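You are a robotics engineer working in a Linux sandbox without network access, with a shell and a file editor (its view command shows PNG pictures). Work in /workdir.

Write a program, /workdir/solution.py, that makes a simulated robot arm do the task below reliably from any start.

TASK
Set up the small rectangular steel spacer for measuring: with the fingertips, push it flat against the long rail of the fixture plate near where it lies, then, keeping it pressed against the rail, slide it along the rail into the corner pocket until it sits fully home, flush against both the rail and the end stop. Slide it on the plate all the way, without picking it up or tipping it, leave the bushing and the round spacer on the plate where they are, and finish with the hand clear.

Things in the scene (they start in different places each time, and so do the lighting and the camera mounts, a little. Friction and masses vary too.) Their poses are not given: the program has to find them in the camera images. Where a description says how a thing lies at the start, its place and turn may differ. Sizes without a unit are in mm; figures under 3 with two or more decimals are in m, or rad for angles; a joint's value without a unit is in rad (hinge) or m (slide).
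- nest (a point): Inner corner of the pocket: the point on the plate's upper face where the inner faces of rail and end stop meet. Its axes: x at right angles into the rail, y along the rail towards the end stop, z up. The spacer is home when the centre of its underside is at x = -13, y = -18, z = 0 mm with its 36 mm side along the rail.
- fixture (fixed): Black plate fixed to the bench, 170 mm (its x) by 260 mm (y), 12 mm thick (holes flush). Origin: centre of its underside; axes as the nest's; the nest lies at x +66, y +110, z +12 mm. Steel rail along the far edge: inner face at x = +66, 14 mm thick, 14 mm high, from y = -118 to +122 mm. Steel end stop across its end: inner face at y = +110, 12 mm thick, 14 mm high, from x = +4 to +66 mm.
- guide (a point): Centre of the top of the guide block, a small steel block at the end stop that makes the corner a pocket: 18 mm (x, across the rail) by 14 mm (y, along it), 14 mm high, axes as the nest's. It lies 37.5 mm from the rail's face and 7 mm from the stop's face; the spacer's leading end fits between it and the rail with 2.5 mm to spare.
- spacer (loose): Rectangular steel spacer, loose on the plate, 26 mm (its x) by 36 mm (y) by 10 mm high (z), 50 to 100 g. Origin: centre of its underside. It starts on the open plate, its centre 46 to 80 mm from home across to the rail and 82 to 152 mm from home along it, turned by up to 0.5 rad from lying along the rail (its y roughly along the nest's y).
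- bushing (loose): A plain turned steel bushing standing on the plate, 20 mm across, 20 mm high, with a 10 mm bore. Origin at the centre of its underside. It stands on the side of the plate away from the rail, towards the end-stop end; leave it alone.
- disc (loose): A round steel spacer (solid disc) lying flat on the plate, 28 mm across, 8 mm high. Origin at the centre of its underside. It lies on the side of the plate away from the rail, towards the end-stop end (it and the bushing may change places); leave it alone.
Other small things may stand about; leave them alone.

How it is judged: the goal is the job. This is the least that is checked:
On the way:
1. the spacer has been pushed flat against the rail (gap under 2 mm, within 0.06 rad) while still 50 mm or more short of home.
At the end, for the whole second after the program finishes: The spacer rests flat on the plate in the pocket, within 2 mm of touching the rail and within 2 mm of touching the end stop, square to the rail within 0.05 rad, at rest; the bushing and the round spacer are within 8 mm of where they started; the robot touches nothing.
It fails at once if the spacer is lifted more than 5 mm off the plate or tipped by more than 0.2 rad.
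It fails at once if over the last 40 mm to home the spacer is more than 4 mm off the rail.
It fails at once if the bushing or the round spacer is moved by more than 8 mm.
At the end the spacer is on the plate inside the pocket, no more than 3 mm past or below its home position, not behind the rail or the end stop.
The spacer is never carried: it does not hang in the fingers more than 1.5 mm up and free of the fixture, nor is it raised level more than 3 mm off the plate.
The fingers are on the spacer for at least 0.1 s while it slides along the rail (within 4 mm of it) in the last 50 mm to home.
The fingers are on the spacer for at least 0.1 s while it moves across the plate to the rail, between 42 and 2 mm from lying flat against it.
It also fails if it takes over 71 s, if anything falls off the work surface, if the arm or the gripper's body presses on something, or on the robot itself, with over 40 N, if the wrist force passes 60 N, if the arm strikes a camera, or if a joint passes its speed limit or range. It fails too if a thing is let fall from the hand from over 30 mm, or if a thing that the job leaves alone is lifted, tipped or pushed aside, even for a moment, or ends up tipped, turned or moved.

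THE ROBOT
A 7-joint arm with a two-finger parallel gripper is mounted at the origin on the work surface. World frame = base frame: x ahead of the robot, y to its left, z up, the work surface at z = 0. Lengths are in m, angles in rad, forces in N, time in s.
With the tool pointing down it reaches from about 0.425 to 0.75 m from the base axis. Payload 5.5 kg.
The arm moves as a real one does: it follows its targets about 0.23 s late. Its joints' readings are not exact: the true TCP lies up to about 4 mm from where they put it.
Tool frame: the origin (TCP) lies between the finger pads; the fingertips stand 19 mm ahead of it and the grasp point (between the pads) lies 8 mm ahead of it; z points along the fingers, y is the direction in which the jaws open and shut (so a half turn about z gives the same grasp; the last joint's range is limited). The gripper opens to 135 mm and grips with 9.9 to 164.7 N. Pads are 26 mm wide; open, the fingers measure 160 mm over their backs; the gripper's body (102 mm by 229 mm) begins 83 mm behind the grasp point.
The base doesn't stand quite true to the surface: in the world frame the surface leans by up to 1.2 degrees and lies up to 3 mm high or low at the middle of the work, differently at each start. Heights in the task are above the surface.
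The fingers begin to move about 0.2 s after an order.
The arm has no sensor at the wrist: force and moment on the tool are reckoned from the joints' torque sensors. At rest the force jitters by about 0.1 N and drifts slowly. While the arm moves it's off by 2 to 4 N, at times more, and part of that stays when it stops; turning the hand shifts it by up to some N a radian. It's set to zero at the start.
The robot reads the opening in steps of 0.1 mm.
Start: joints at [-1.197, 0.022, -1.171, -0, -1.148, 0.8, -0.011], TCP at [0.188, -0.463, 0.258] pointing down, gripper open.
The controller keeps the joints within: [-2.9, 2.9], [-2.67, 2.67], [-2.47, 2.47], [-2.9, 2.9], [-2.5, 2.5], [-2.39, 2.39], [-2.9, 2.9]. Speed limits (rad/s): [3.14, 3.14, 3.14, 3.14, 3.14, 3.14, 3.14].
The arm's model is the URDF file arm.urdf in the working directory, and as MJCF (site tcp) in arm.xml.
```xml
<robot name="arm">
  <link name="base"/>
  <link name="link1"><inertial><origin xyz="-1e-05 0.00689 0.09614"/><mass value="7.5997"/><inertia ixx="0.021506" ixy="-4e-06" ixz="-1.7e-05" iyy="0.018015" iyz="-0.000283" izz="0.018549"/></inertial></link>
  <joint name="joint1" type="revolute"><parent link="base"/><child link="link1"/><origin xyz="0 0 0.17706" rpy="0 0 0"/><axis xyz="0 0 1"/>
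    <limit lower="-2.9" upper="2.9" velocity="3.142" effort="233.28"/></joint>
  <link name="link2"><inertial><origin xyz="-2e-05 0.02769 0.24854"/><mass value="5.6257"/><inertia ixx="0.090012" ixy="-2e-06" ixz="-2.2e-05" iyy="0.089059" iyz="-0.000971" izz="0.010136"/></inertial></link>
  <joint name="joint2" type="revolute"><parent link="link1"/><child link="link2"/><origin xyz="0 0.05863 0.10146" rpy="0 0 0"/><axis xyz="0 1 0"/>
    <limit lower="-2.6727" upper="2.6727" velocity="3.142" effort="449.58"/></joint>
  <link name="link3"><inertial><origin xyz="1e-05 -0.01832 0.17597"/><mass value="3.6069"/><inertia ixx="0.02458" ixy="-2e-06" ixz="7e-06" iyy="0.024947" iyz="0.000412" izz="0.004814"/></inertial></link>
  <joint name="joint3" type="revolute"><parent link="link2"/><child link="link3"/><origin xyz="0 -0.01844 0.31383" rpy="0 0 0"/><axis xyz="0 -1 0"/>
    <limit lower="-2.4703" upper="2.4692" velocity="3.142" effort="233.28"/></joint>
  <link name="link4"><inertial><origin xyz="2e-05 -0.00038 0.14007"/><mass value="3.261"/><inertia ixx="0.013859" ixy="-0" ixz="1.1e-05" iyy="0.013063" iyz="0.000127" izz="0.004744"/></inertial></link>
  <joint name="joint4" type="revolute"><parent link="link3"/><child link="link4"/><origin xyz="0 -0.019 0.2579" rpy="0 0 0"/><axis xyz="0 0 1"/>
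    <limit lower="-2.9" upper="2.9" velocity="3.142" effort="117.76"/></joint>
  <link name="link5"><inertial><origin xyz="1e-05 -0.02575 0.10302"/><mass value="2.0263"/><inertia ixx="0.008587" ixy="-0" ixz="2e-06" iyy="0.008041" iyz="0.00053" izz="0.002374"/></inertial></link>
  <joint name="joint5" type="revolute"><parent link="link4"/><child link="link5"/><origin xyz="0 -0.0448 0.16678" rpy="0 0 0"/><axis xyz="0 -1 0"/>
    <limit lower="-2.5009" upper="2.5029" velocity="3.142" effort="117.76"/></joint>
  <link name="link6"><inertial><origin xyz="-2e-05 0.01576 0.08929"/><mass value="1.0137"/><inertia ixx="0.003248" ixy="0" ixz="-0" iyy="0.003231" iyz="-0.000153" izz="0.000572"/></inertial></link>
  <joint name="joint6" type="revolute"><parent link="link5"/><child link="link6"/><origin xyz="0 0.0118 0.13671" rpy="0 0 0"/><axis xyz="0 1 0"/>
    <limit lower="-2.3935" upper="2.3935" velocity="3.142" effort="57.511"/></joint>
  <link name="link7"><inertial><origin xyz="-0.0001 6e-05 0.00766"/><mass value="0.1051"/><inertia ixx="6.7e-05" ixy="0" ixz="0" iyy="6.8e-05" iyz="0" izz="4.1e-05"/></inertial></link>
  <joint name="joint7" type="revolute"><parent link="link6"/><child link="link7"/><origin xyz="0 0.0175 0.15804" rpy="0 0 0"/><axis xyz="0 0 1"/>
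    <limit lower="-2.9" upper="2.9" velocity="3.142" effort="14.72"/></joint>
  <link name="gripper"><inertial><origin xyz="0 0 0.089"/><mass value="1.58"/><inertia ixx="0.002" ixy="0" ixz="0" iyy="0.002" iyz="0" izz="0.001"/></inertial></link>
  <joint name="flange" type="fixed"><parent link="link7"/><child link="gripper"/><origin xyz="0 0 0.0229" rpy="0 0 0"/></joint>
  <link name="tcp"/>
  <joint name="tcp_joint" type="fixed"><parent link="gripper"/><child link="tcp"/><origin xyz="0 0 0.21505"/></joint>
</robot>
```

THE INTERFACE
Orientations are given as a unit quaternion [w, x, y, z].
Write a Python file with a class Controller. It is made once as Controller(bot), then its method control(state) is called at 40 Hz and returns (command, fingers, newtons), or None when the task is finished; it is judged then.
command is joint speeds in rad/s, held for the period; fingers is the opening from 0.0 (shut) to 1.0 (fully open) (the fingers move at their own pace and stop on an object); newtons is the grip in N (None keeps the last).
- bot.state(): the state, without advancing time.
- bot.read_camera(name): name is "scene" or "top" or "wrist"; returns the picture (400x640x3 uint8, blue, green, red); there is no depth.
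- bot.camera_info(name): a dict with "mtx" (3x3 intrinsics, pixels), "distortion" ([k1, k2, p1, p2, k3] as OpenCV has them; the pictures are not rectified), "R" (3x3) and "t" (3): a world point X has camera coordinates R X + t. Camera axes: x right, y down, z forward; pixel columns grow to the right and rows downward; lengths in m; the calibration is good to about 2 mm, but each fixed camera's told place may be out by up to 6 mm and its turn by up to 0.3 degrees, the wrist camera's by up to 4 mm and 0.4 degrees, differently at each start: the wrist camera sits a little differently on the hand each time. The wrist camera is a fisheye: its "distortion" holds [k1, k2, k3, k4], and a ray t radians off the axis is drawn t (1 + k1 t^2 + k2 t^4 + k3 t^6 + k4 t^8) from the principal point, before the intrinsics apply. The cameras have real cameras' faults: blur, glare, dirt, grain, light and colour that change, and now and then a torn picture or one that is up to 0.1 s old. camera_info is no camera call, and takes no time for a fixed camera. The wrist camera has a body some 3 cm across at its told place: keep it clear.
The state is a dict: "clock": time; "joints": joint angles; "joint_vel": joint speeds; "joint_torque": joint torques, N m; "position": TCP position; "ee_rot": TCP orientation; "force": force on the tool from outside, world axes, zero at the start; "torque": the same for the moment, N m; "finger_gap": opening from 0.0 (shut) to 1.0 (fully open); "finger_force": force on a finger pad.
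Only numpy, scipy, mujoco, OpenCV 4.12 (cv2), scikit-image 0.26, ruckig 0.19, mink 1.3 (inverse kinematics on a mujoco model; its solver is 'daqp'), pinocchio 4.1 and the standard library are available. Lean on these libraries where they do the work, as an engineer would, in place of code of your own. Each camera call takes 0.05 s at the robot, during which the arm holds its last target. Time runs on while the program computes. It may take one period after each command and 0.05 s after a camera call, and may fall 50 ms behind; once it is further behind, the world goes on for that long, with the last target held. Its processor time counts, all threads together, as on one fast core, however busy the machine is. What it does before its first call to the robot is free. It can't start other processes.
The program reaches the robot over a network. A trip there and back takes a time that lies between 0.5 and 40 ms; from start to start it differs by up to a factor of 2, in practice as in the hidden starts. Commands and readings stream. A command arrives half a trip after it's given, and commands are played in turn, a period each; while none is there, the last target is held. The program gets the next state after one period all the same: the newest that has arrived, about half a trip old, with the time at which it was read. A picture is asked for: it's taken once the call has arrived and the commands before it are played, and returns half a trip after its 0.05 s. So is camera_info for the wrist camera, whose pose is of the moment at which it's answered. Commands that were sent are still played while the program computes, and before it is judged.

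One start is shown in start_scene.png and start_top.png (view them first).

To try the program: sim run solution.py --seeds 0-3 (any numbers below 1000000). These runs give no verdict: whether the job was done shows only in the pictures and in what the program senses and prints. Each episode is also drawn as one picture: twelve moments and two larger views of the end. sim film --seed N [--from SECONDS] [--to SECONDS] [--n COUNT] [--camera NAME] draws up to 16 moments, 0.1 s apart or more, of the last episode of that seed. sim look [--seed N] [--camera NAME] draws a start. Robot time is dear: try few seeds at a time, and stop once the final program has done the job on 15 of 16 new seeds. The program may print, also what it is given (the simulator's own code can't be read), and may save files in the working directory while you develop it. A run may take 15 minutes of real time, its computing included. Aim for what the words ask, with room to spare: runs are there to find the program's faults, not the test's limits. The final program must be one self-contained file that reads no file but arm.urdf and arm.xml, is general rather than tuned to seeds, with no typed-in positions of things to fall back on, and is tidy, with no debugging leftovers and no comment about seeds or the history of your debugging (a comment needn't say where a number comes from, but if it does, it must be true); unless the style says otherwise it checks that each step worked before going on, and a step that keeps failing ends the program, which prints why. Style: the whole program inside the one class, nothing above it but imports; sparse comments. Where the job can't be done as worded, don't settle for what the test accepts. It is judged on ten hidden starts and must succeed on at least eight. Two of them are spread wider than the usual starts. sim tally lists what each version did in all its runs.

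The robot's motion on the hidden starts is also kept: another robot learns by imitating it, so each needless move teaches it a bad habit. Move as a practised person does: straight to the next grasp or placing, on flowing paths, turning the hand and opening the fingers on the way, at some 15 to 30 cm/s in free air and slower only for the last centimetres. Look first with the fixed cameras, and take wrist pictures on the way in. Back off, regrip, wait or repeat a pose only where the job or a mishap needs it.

```bash
cd /workdir; ls -la; cat arm.xml; sim --help; nproc
```

View /workdir/start_scene.png

View /workdir/start_top.png

```text
total 756
drwxr-xr-x  3 agent agent   4096 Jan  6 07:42 .
drwxr-xr-x 23 root  root    4096 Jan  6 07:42 ..
-rw-r--r--  1 agent agent   3487 Jan  1  1970 arm.urdf
-rw-r--r--  1 agent agent   2418 Jan  1  1970 arm.xml
drwxr-xr-x  2 agent agent   4096 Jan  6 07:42 pics
-rw-r--r--  1 agent agent 442628 Jan  1  1970 start_scene.png
-rw-r--r--  1 agent agent 303833 Jan  1  1970 start_top.png
<mujoco model="arm">
  <compiler angle="radian" eulerseq="XYZ"/>
  <worldbody>
    <body name="link1" pos="0 0 0.17706" euler="0 0 0">
      <joint name="joint1" axis="0 0 1" range="-2.9 2.9" armature="1.71"/>
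      <inertial pos="-1e-05 0.00689 0.09614" mass="7.5997" fullinertia="0.021506 0.018015 0.018549 -4e-06 -1.7e-05 -0.000283"/>
      <body name="link2" pos="0 0.05863 0.10146" euler="0 0 0">
        <joint name="joint2" axis="0 1 0" range="-2.6727 2.6727" armature="3.37"/>
        <inertial pos="-2e-05 0.02769 0.24854" mass="5.6257" fullinertia="0.090012 0.089059 0.010136 -2e-06 -2.2e-05 -0.000971"/>
        <body name="link3" pos="0 -0.01844 0.31383" euler="0 0 0">
          <joint name="joint3" axis="0 -1 0" range="-2.4703 2.4692" armature="1.45"/>
          <inertial pos="1e-05 -0.01832 0.17597" mass="3.6069" fullinertia="0.02458 0.024947 0.004814 -2e-06 7e-06 0.000412"/>
          <body name="link4" pos="0 -0.019 0.2579" euler="0 0 0">
            <joint name="joint4" axis="0 0 1" range="-2.9 2.9" armature="2.5"/>
            <inertial pos="2e-05 -0.00038 0.14007" mass="3.261" fullinertia="0.013859 0.013063 0.004744 -0 1.1e-05 0.000127"/>
            <body name="link5" pos="0 -0.0448 0.16678" euler="0 0 0">
              <joint name="joint5" axis="0 -1 0" range="-2.5009 2.5029" armature="1.46"/>
              <inertial pos="1e-05 -0.02575 0.10302" mass="2.0263" fullinertia="0.008587 0.008041 0.002374 -0 2e-06 0.00053"/>
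              <body name="link6" pos="0 0.0118 0.13671" euler="0 0 0">
                <joint name="joint6" axis="0 1 0" range="-2.3935 2.3935" armature="0.541"/>
                <inertial pos="-2e-05 0.01576 0.08929" mass="1.0137" fullinertia="0.003248 0.003231 0.000572 0 -0 -0.000153"/>
                <body name="link7" pos="0 0.0175 0.15804" euler="0 0 0">
                  <joint name="joint7" axis="0 0 1" range="-2.9 2.9" armature="0.133"/>
                  <inertial pos="-0.0001 6e-05 0.00766" mass="0.1051" fullinertia="6.7e-05 6.8e-05 4.1e-05 0 0 0"/>
                  <body name="gripper" pos="0 0 0.0229" euler="0 0 0">
                    <inertial pos="0 0 0.089" mass="1.58" diaginertia="0.002 0.002 0.001"/>
                    <site name="tcp" pos="0 0 0.21505"/>
                  </body>
                </body>
              </body>
            </body>
          </body>
        </body>
      </body>
    </body>
  </worldbody>
</mujoco>usage: sim [-h] {run,look,film,tally} ...

positional arguments:
  {run,look,film,tally}

options:
  -h, --help            show this help message and exit
4
```

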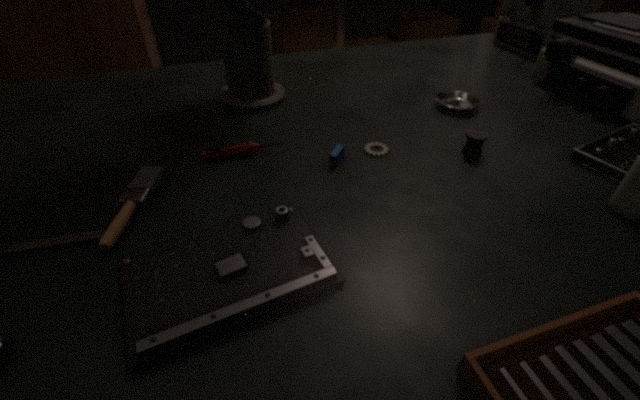

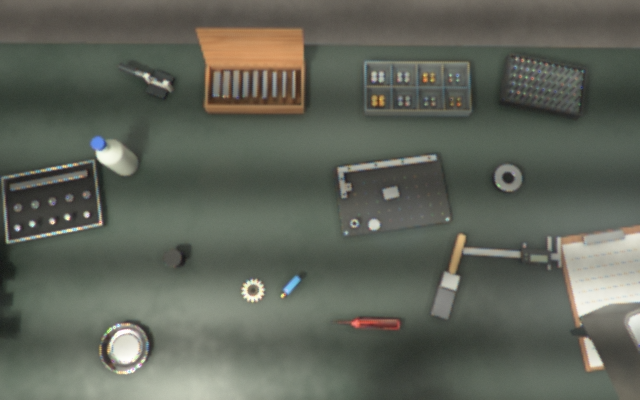

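```bash
cd /workdir; for c in run look film tally; do sim $c --help; done; ls pics; sim look --seed 1; sim look --seed 1 --camera wrist; sim tally
```

```text
usage: sim run [-h] [--seeds SEEDS] [--film] program

positional arguments:
  program

options:
  -h, --help     show this help message and exit
  --seeds SEEDS
  --film
usage: sim look [-h] [--seed SEED] [--camera CAMERA]

options:
  -h, --help       show this help message and exit
  --seed SEED
  --camera CAMERA
usage: sim film [-h] [--seed SEED] [--from START] [--to STOP] [--n N]
                [--camera CAMERA]

options:
  -h, --help       show this help message and exit
  --seed SEED
  --from START
  --to STOP
  --n N
  --camera CAMERA
usage: sim tally [-h] [program]

positional arguments:
  program

options:
  -h, --help  show this help message and exit
picture: /workdir/pics/look_1.png
picture: /workdir/pics/look_2.png
no runs yet
```

View /workdir/pics/look_1.png

View /workdir/pics/look_2.png

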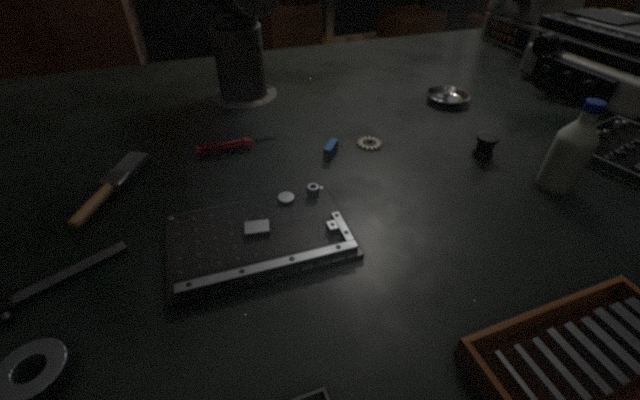

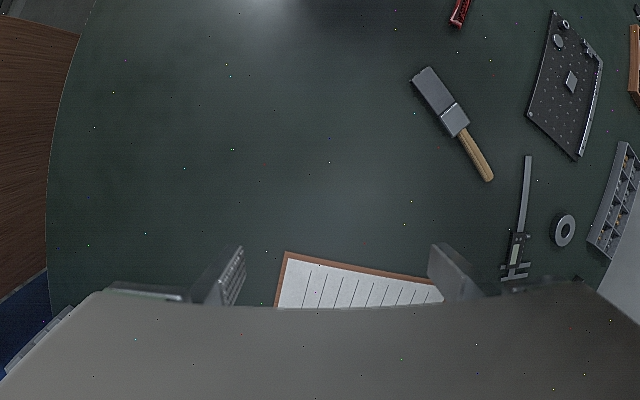

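```bash
cd /workdir; mkdir -p data; cat > probe.py <<'E'
import numpy as np, pickle, time, os
class Controller:
    def __init__(s,bot):
        d={'state':bot.state()}
        for c in ('top','scene','wrist'):
            d[c]=[bot.read_camera(c) for _ in range(3)]
            d[c+'_info']=bot.camera_info(c)
        n=len([f for f in os.listdir('data') if f.startswith('p')])
        pickle.dump(d,open('data/p%d_%d.pkl'%(n,os.getpid()),'wb'))
        print(n,bot.state()); 
        for c in ('top','scene','wrist'): print(c,d[c+'_info'])
    def control(s,st): return None
E
sim run probe.py --seeds 0-0; sim run probe.py --seeds 1-11 | grep -v '^ ' | cut -c1-150| head -80; ls data pics
```

```text
seed 0: ran (1.76 s)
  peaks (forces smoothed over 0.04 s; joint_speed as a share of its limit): {'wrist_N': 0.08, 'joint_speed': 0.0}
  printed:
    0 {'clock': 0.4583, 'joints': array([-1.19739270e+00,  2.29864732e-02, -1.17156100e+00,  6.67925619e-05,
           -1.14816325e+00,  8.00204479e-01, -1.13954355e-02]), 'joint_vel': array([-5.97347061e-04, -6.95617178e-04, -2.94844284e-04,  2.22382164e-05,
            6.27581285e-04, -7.29139314e-04, -2.61665399e-04]), 'joint_torque': array([-1.62431268e-01, -5.79533175e+01,  5.05078706e+01, -1.69315901e+00,
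            4.09890347e+00, -1.86745905e-02,  1.55992205e-02]), 'position': array([ 0.18758561, -0.46311015,  0.25696212]), 'ee_rot': array([-5.26480442e-04,  5.58839890e-01,  8.29275310e-01,  4.01328448e-04]), 'force': array([ 0.0062636 , -0.28971028,  0.13565102]), 'torque': array([-0.03472738,  0.00708849,  0.00679079]), 'finger_force': 0.0, 'finger_gap': 0.9995708789582717}
    top {'mtx': array([[502.88888889,   0.        , 334.5       ],
           [  0.        , 502.88888889, 212.05555556],
           [  0.        ,   0.        ,   1.        ]]), 'distortion': array([-0.0103,  0.    ,  0.    ,  0.    ,  0.    ]), 'R': array([[-0.02430929, -0.99961525, -0.01335695],
           [-0.97467775,  0.02666947, -0.22201808],
           [ 0.22228888,  0.00762162, -0.97495106]]), 't': array([0.00815477, 0.5339653 , 1.07330288])}
    scene {'mtx': array([[358.16666667,   0.        , 320.33333333],
           [  0.        , 358.        , 199.83333333],
           [  0.        ,   0.        ,   1.        ]]), 'distortion': array([-0.028 ,  0.0185,  0.    ,  0.    ,  0.    ]), 'R': array([[ 0.28228843,  0.95920843,  0.01524582],
           [ 0.65571461, -0.18132327, -0.73291216],
           [-0.7002511 ,  0.21688953, -0.68015244]]), 't': array([-0.15631909, -0.30987909,  0.94574662])}
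    wrist {'mtx': array([[299.52 ,   0.   , 315.264],
           [  0.   , 299.624, 216.32 ],
           [  0.   ,   0.   ,   1.   ]]), 'distortion': array([-0.02263,  0.00157, -0.00204, -0.     ]), 'R': array([[ 9.27173196e-01,  3.74632867e-01, -2.81676160e-04],
           [ 3.60332095e-01, -8.91574171e-01,  2.74328779e-01],
           [ 1.02521442e-01, -2.54451788e-01, -9.61635920e-01]]), 't': array([ 0.01869552, -0.51530423,  0.30169142])}
1 run
seed 1: ran (1.77 s)
seed 2: ran (1.77 s)
seed 3: ran (1.76 s)
seed 4: ran (1.77 s)
seed 5: ran (1.77 s)
seed 6: ran (1.77 s)
seed 7: ran (1.76 s)
seed 8: ran (1.76 s)
seed 9: ran (1.77 s)
seed 10: ran (1.77 s)
seed 11: ran (1.77 s)
11 run
data:
p0_1086.pkl
p10_5311.pkl
p11_5308.pkl
p1_1592.pkl
p2_1594.pkl
p3_1593.pkl
p4_1596.pkl
p5_3474.pkl
p6_3477.pkl
p7_3480.pkl
p8_3483.pkl
p9_5254.pkl

pics:
look_1.png
look_2.png
```

```bash
cd /workdir; cat > v.py <<'E'
import pickle,glob,cv2,numpy as np
from scipy.spatial.transform import Rotation as Ro
fs=sorted(glob.glob('data/p*.pkl'),key=lambda f:int(f.split('/p')[1].split('_')[0]))
D=[pickle.load(open(f,'rb')) for f in fs]
def sheet(ims,c):
    return np.vstack([np.hstack(ims[i:i+c]) for i in range(0,len(ims),c)])
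if __name__=='__main__':
  cv2.imwrite('t.png',sheet([d['top'][0] for d in D],3))
  cv2.imwrite('s.png',sheet([d['scene'][0] for d in D],3))
  cv2.imwrite('w.png',sheet([d['wrist'][0] for d in D],3))
  np.set_printoptions(precision=4,suppress=True)
  for d in D:
    i=d['wrist_info'];s=d['state'];R=Ro.from_quat(s['ee_rot'],scalar_first=True).as_matrix()
    print(R.T@(-i['R'].T@i['t']-s['position']),(i['R']@R).ravel(), -d['top_info']['R'].T@d['top_info']['t'],-d['scene_info']['R'].T@d['scene_info']['t'])
  print(R)
E
python3 v.py
```

View /workdir/t.png

View /workdir/w.png

View /workdir/s.png

```text
[ 0.0871 -0.0189 -0.1744] [-0.0008  1.      0.0004 -0.9613 -0.0007 -0.2756 -0.2756 -0.0006  0.9613] [ 0.2821 -0.0143  1.1651] [ 0.9096 -0.1114  0.4185]
[ 0.0871 -0.0189 -0.1744] [-0.0008  1.      0.0004 -0.9613 -0.0007 -0.2756 -0.2756 -0.0006  0.9613] [0.2838 0.0106 1.1876] [ 0.9184 -0.1277  0.3725]
[ 0.0871 -0.0189 -0.1744] [-0.0008  1.      0.0004 -0.9613 -0.0007 -0.2756 -0.2756 -0.0006  0.9613] [0.2714 0.0097 1.1875] [ 0.9273 -0.1061  0.4023]
[ 0.0871 -0.0189 -0.1744] [-0.0009  1.      0.0004 -0.9613 -0.0007 -0.2756 -0.2756 -0.0006  0.9613] [0.2792 0.0004 1.193 ] [ 0.9303 -0.0895  0.4026]
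[ 0.0871 -0.0189 -0.1744] [-0.0008  1.      0.0004 -0.9613 -0.0007 -0.2756 -0.2756 -0.0006  0.9613] [0.2651 0.0026 1.1824] [ 0.9199 -0.1183  0.4091]
[ 0.0871 -0.0189 -0.1744] [-0.0008  1.      0.0004 -0.9613 -0.0007 -0.2756 -0.2756 -0.0006  0.9613] [0.2745 0.0009 1.1739] [ 0.9159 -0.1258  0.3999]
[ 0.0871 -0.0189 -0.1744] [-0.0008  1.      0.0004 -0.9613 -0.0007 -0.2756 -0.2756 -0.0006  0.9613] [ 0.3181 -0.009   1.1825] [ 0.9169 -0.1139  0.4063]
[ 0.0871 -0.0189 -0.1744] [-0.0008  1.      0.0004 -0.9613 -0.0007 -0.2756 -0.2756 -0.0006  0.9613] [ 0.25   -0.0191  1.1661] [ 0.9001 -0.1301  0.381 ]
[ 0.0871 -0.0189 -0.1744] [-0.0008  1.      0.0004 -0.9613 -0.0007 -0.2756 -0.2756 -0.0006  0.9613] [0.3043 0.0197 1.1807] [ 0.9453 -0.1069  0.3749]
[ 0.0871 -0.0189 -0.1744] [-0.0008  1.      0.0004 -0.9613 -0.0007 -0.2756 -0.2756 -0.0006  0.9613] [0.2905 0.0171 1.1907] [ 0.9222 -0.0969  0.3847]
[ 0.0871 -0.0189 -0.1744] [-0.0008  1.      0.0003 -0.9613 -0.0007 -0.2756 -0.2756 -0.0006  0.9613] [0.2619 0.0089 1.1894] [ 0.901  -0.0876  0.4031]
[ 0.0871 -0.0189 -0.1744] [-0.0008  1.      0.0004 -0.9613 -0.0007 -0.2756 -0.2756 -0.0006  0.9613] [ 0.3172 -0.0095  1.1982] [ 0.918  -0.1048  0.3968]
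[[-0.3754  0.9269 -0.0004]
 [ 0.9269  0.3754  0.0012]
 [ 0.0013  0.0001 -1.    ]]
```

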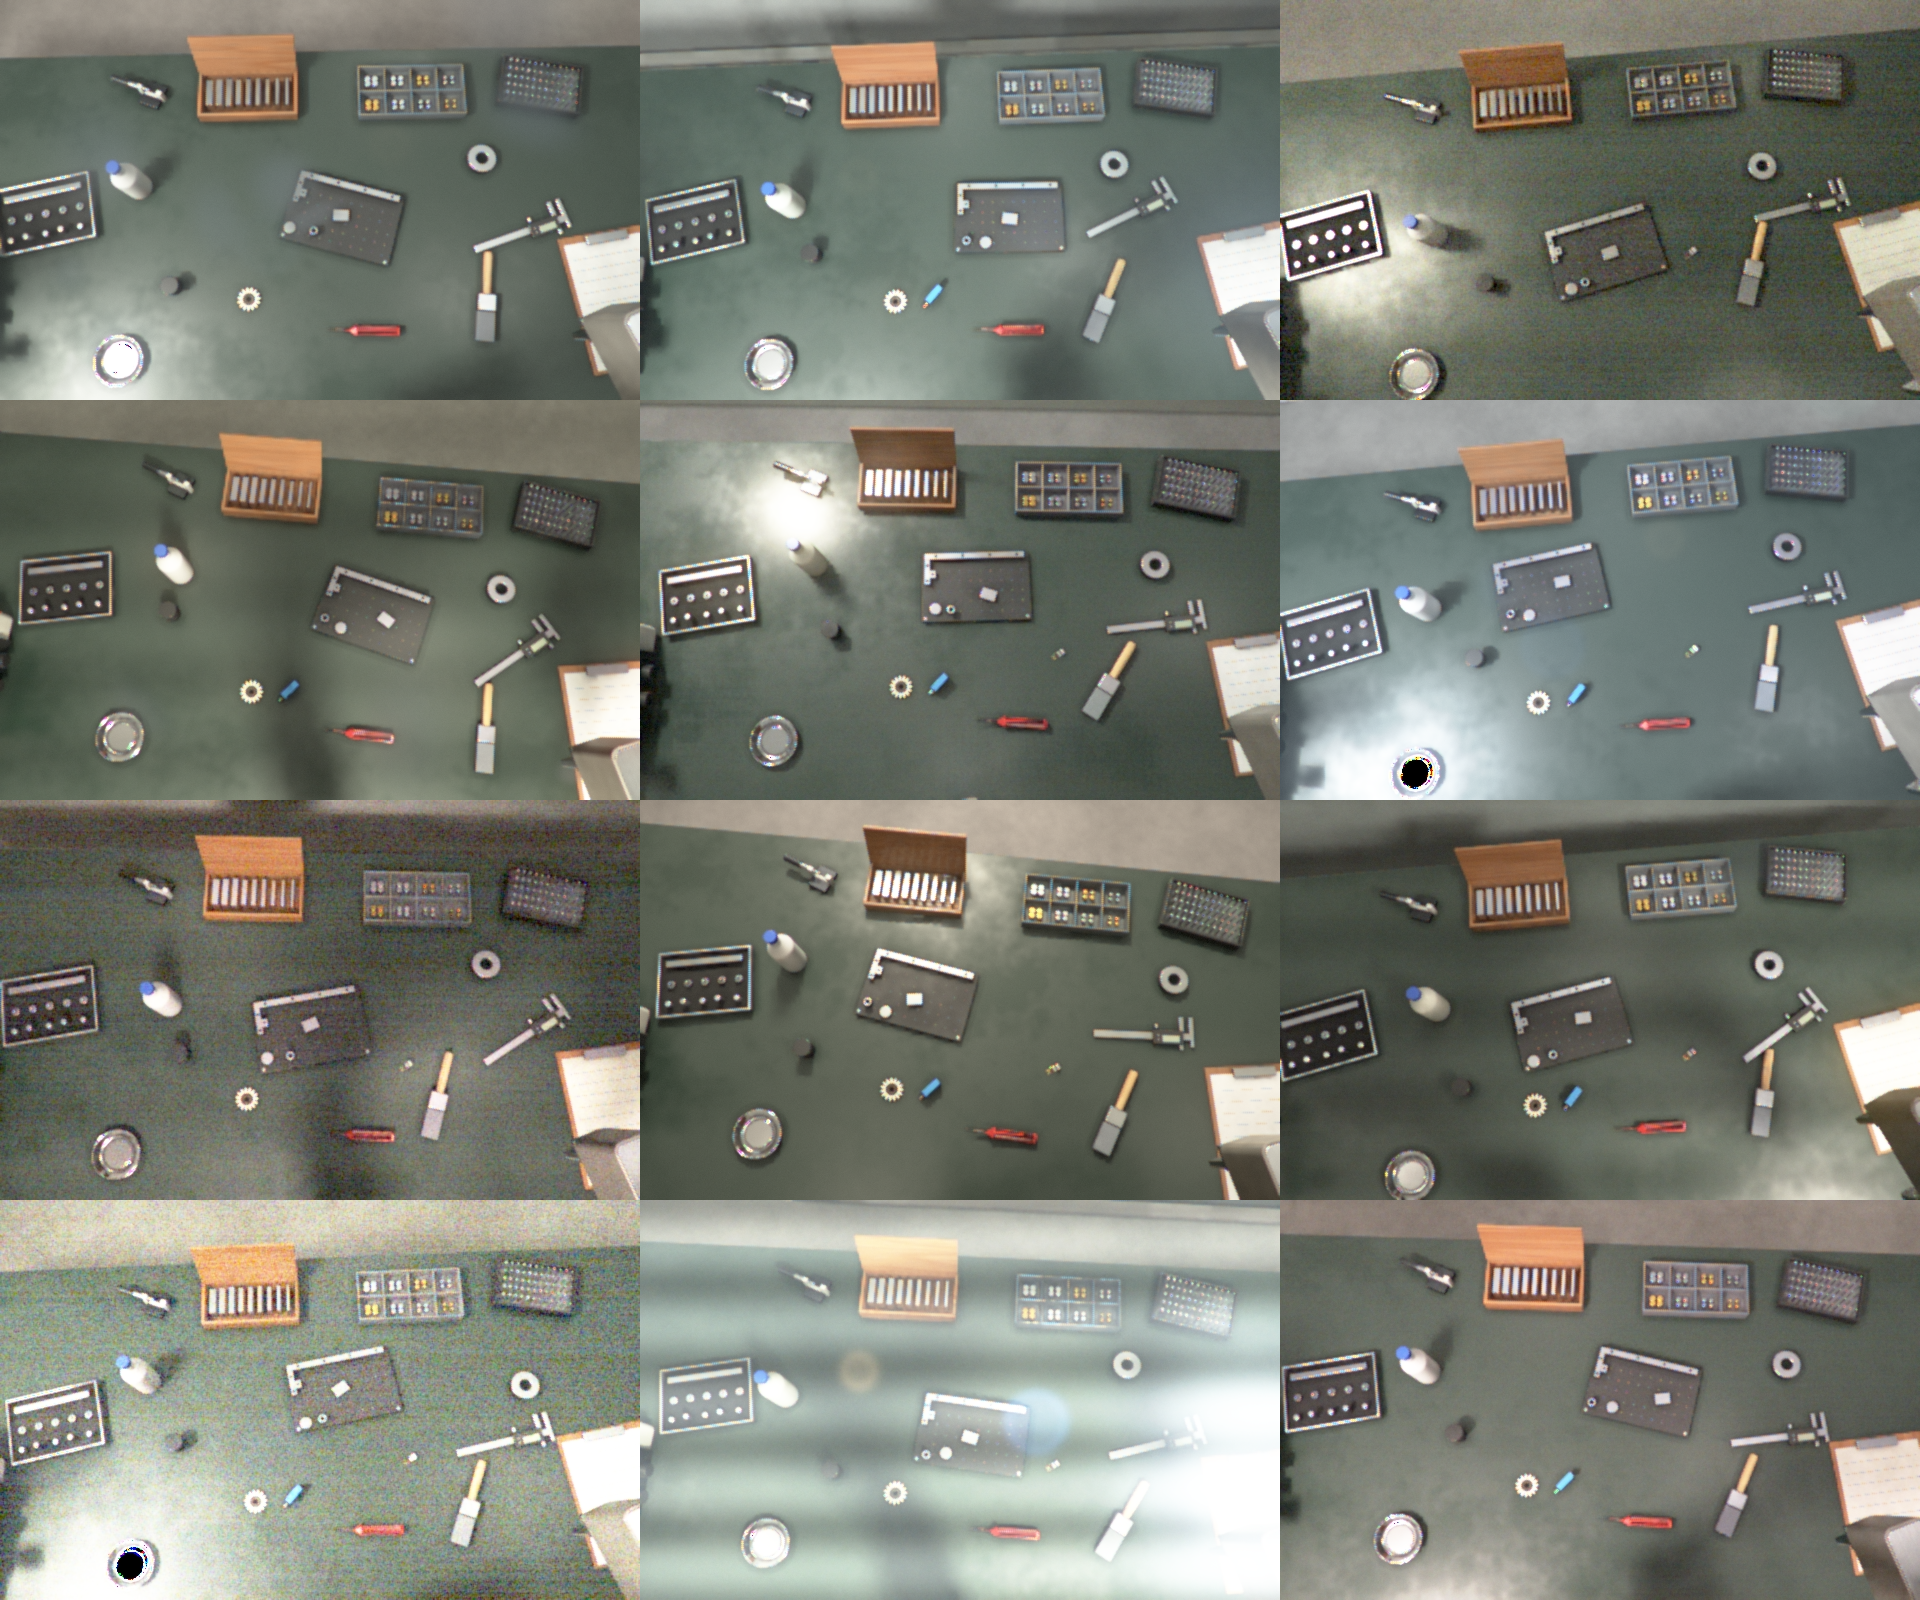

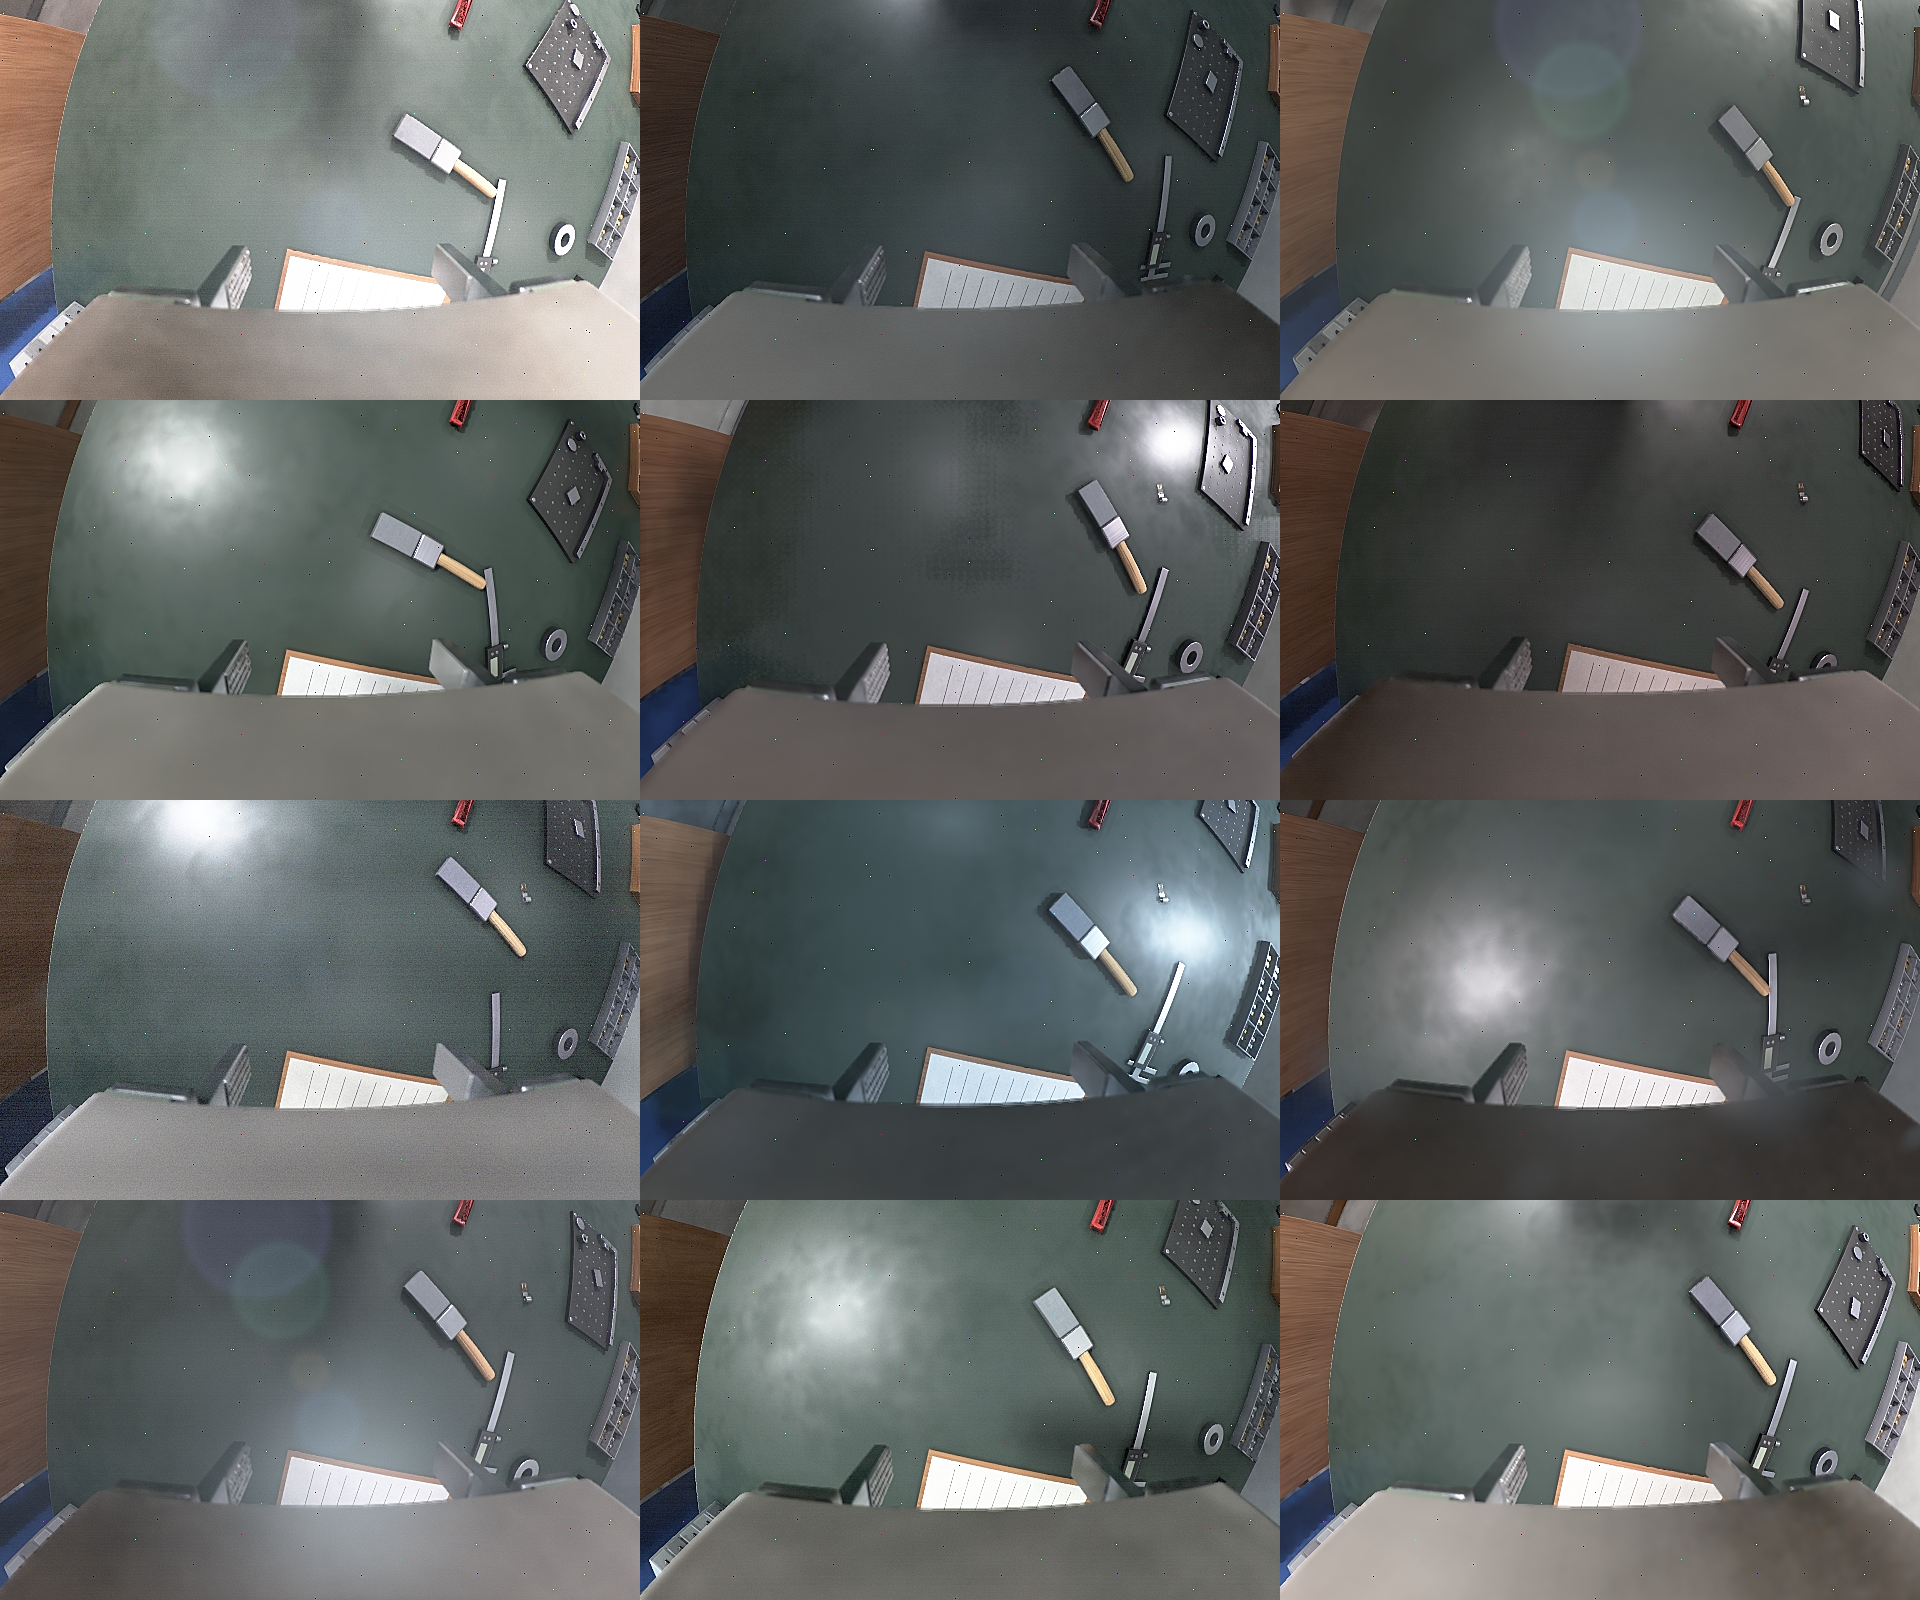

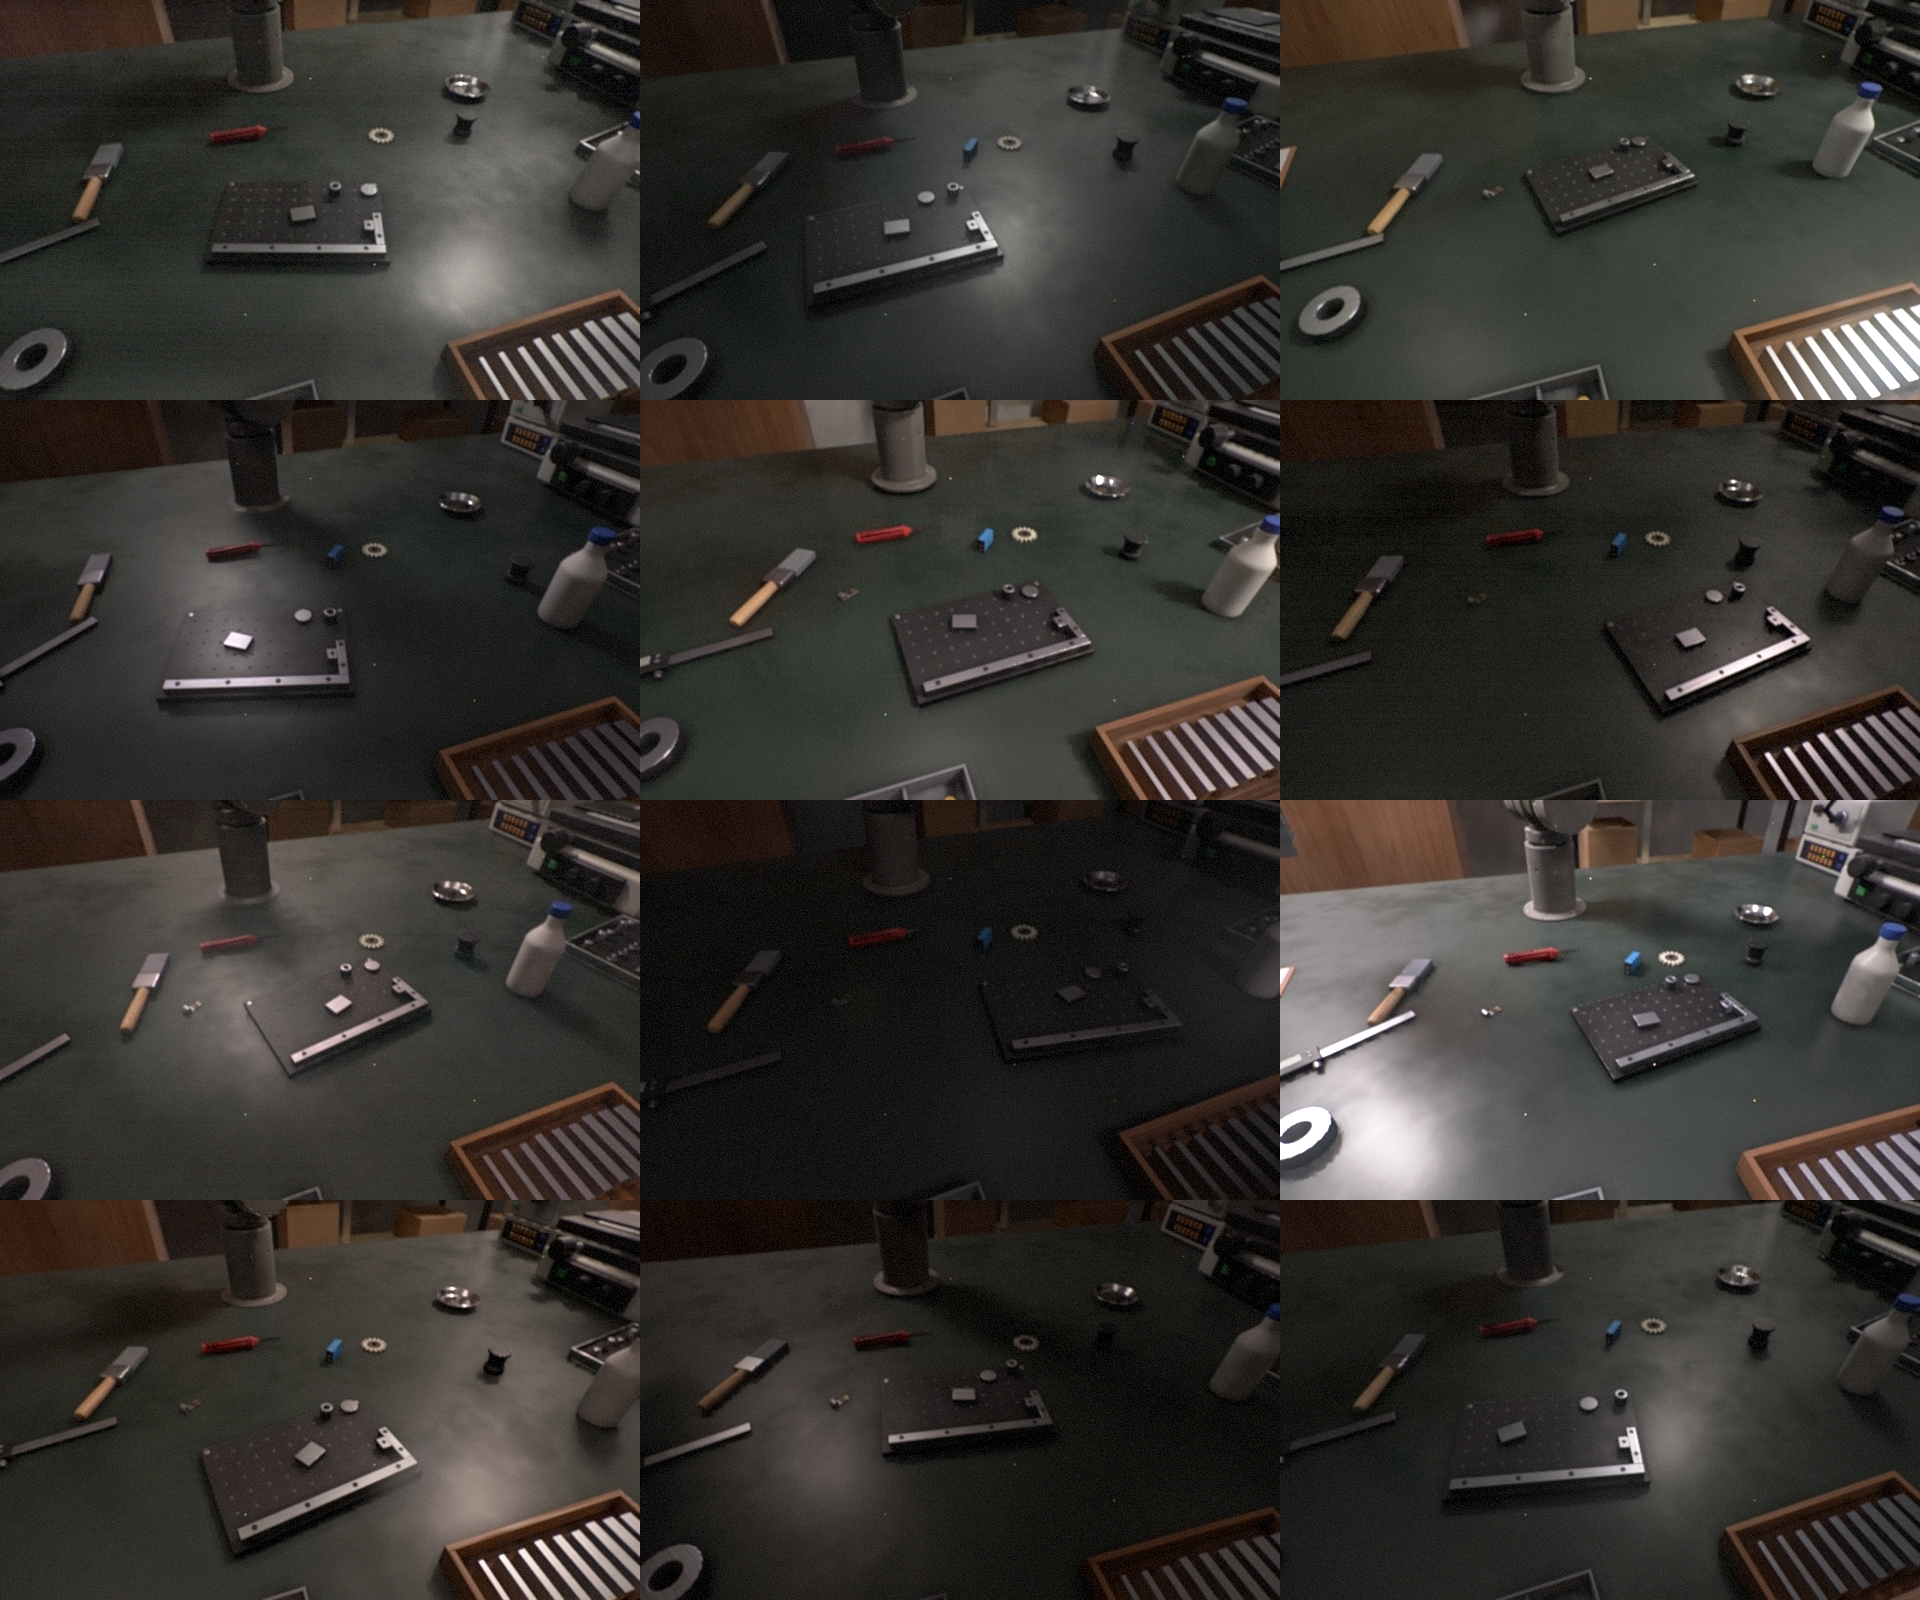

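```bash
cd /workdir; cat > coarse.py <<'E'
import numpy as np, cv2, time
def project(X,cam,fish=False):
    P=X@cam['R'].T+cam['t']; k=cam['distortion']
    xy=P[...,:2]/P[...,2:]; r2=(xy**2).sum(-1,keepdims=True)
    if fish:
        r=np.sqrt(r2)+1e-12; t=np.arctan(r); t2=t*t
        xy=xy*t*(1+t2*(k[0]+t2*(k[1]+t2*(k[2]+t2*k[3]))))/r
    else: xy=xy*(1+r2*(k[0]+r2*(k[1]+r2*k[4])))
    K=cam['mtx']; return xy*[K[0,0],K[1,1]]+K[:2,2]
def rot(a): return np.array([[np.cos(a),-np.sin(a)],[np.sin(a),np.cos(a)]])
def ortho(img,cam,xs,ys,z,c=(0,0),a=0,fish=False):
    G=np.stack(np.meshgrid(xs,ys,indexing='ij'),-1)@rot(a).T+c
    uv=project(np.dstack([G,np.full(G.shape[:2],z)]),cam,fish).astype(np.float32)
    return cv2.remap(img,uv,None,cv2.INTER_LINEAR,borderMode=cv2.BORDER_REPLICATE)
def box(P,x0,x1,y0,y1,s):
    f=lambda v,a,b:np.clip(np.minimum(v-a,b-v)/s+.5,0,1)
    return f(P[...,0],x0,x1)*f(P[...,1],y0,y1)
def find(imgs,cam):
    g=np.log(cv2.cvtColor(np.median(imgs,0).astype(np.float32),cv2.COLOR_BGR2GRAY)+8)
    s=.004
    xs=np.arange(.2,.95,s); ys=np.arange(-.5,.5,s)
    o=ortho(cv2.GaussianBlur(g,(0,0),.8),cam,xs,ys,.026)
    hp=lambda a:a-cv2.GaussianBlur(a,(0,0),4)
    o=hp(o)
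    u=np.arange(-40,41)*s; G=np.stack(np.meshgrid(u,u,indexing='ij'),-1)
    best=[]
    for a in np.arange(-.8,.81,.04):
        P=G@rot(a)
        T=box(P,.066,.08,-.118,.122,s)+box(P,.004,.066,.11,.122,s)+box(P,.0195,.0375,.096,.11,s)-.25*box(P,-.085,.085,-.13,.13,s)
        r=cv2.matchTemplate(o,hp(T.astype(np.float32)),cv2.TM_CCOEFF_NORMED)
        _,m,_,(j,i)=cv2.minMaxLoc(r); best.append((m,xs[i+40],ys[j+40],a))
    m,x,y,a=max(best)
    other=max(b[0] for b in best if np.hypot(b[1]-x,b[2]-y)>.05)
    s=.002
    xs=np.arange(-.065,.062,s); ys=np.arange(-.115,.065,s)
    o=ortho(g,cam,xs,ys,.022,(x,y),a)
    u=np.arange(-14,15)*s; G=np.stack(np.meshgrid(u,u,indexing='ij'),-1)
    best=[]
    for b in np.arange(-.8,.81,.05):
        r=cv2.matchTemplate(o,box(G@rot(b),-.013,.013,-.018,.018,s).astype(np.float32),cv2.TM_CCOEFF_NORMED)
        _,mm,_,(j,i)=cv2.minMaxLoc(r); best.append((mm,xs[i+14],ys[j+14],b))
    return (m,x,y,a,other),max(best)
if __name__=='__main__':
    from v import *
    ims=[]
    for d in D:
        t=time.process_time();f,s=find(d['top'],d['top_info']);print(np.round(f,3),np.round(s,3),time.process_time()-t)
        ims.append(ortho(d['top'][0],d['top_info'],np.arange(-.1,.1,.0007),np.arange(-.15,.15,.0007),.022,f[1:3],f[3]))
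    cv2.imwrite('t.png',sheet(ims,4))
E
python3 coarse.py
```

View /workdir/t.png

```text
[ 0.636  0.532 -0.028 -0.28   0.309] [0.954 0.001 0.009 0.2  ] 0.058236019999999944
[ 0.724  0.528 -0.072 -0.04   0.378] [ 0.966 -0.007  0.001 -0.1  ] 0.05155996000000007
[0.628 0.46  0.032 0.2   0.363] [ 0.941 -0.011 -0.013  0.05 ] 0.05202024999999999
[ 0.714  0.548 -0.08  -0.24   0.37 ] [ 0.957 -0.007 -0.031 -0.35 ] 0.04614627999999987
[0.597 0.588 0.02  0.04  0.253] [ 0.949 -0.023 -0.029 -0.35 ] 0.05329427000000009
[0.622 0.616 0.148 0.12  0.245] [ 0.961  0.001 -0.033 -0.05 ] 0.05037963000000012
[0.663 0.508 0.052 0.2   0.291] [ 0.953  0.007 -0.003  0.2  ] 0.050868050000000054
[ 0.574  0.572  0.164 -0.16   0.392] [ 0.921 -0.015 -0.001  0.3  ] 0.04926703999999993
[0.694 0.528 0.096 0.16  0.291] [ 0.963  0.003 -0.033 -0.1  ] 0.04724969999999984
[ 0.641  0.612 -0.016  0.16   0.248] [ 0.941 -0.001  0.003  0.4  ] 0.05280097000000006
[ 0.582  0.484  0.02  -0.08   0.28 ] [ 0.944 -0.011  0.005 -0.2  ] 0.04510530999999984
[ 0.714  0.576 -0.076 -0.2    0.342] [ 0.967 -0.009 -0.049  0.3  ] 0.053416710000000034
```

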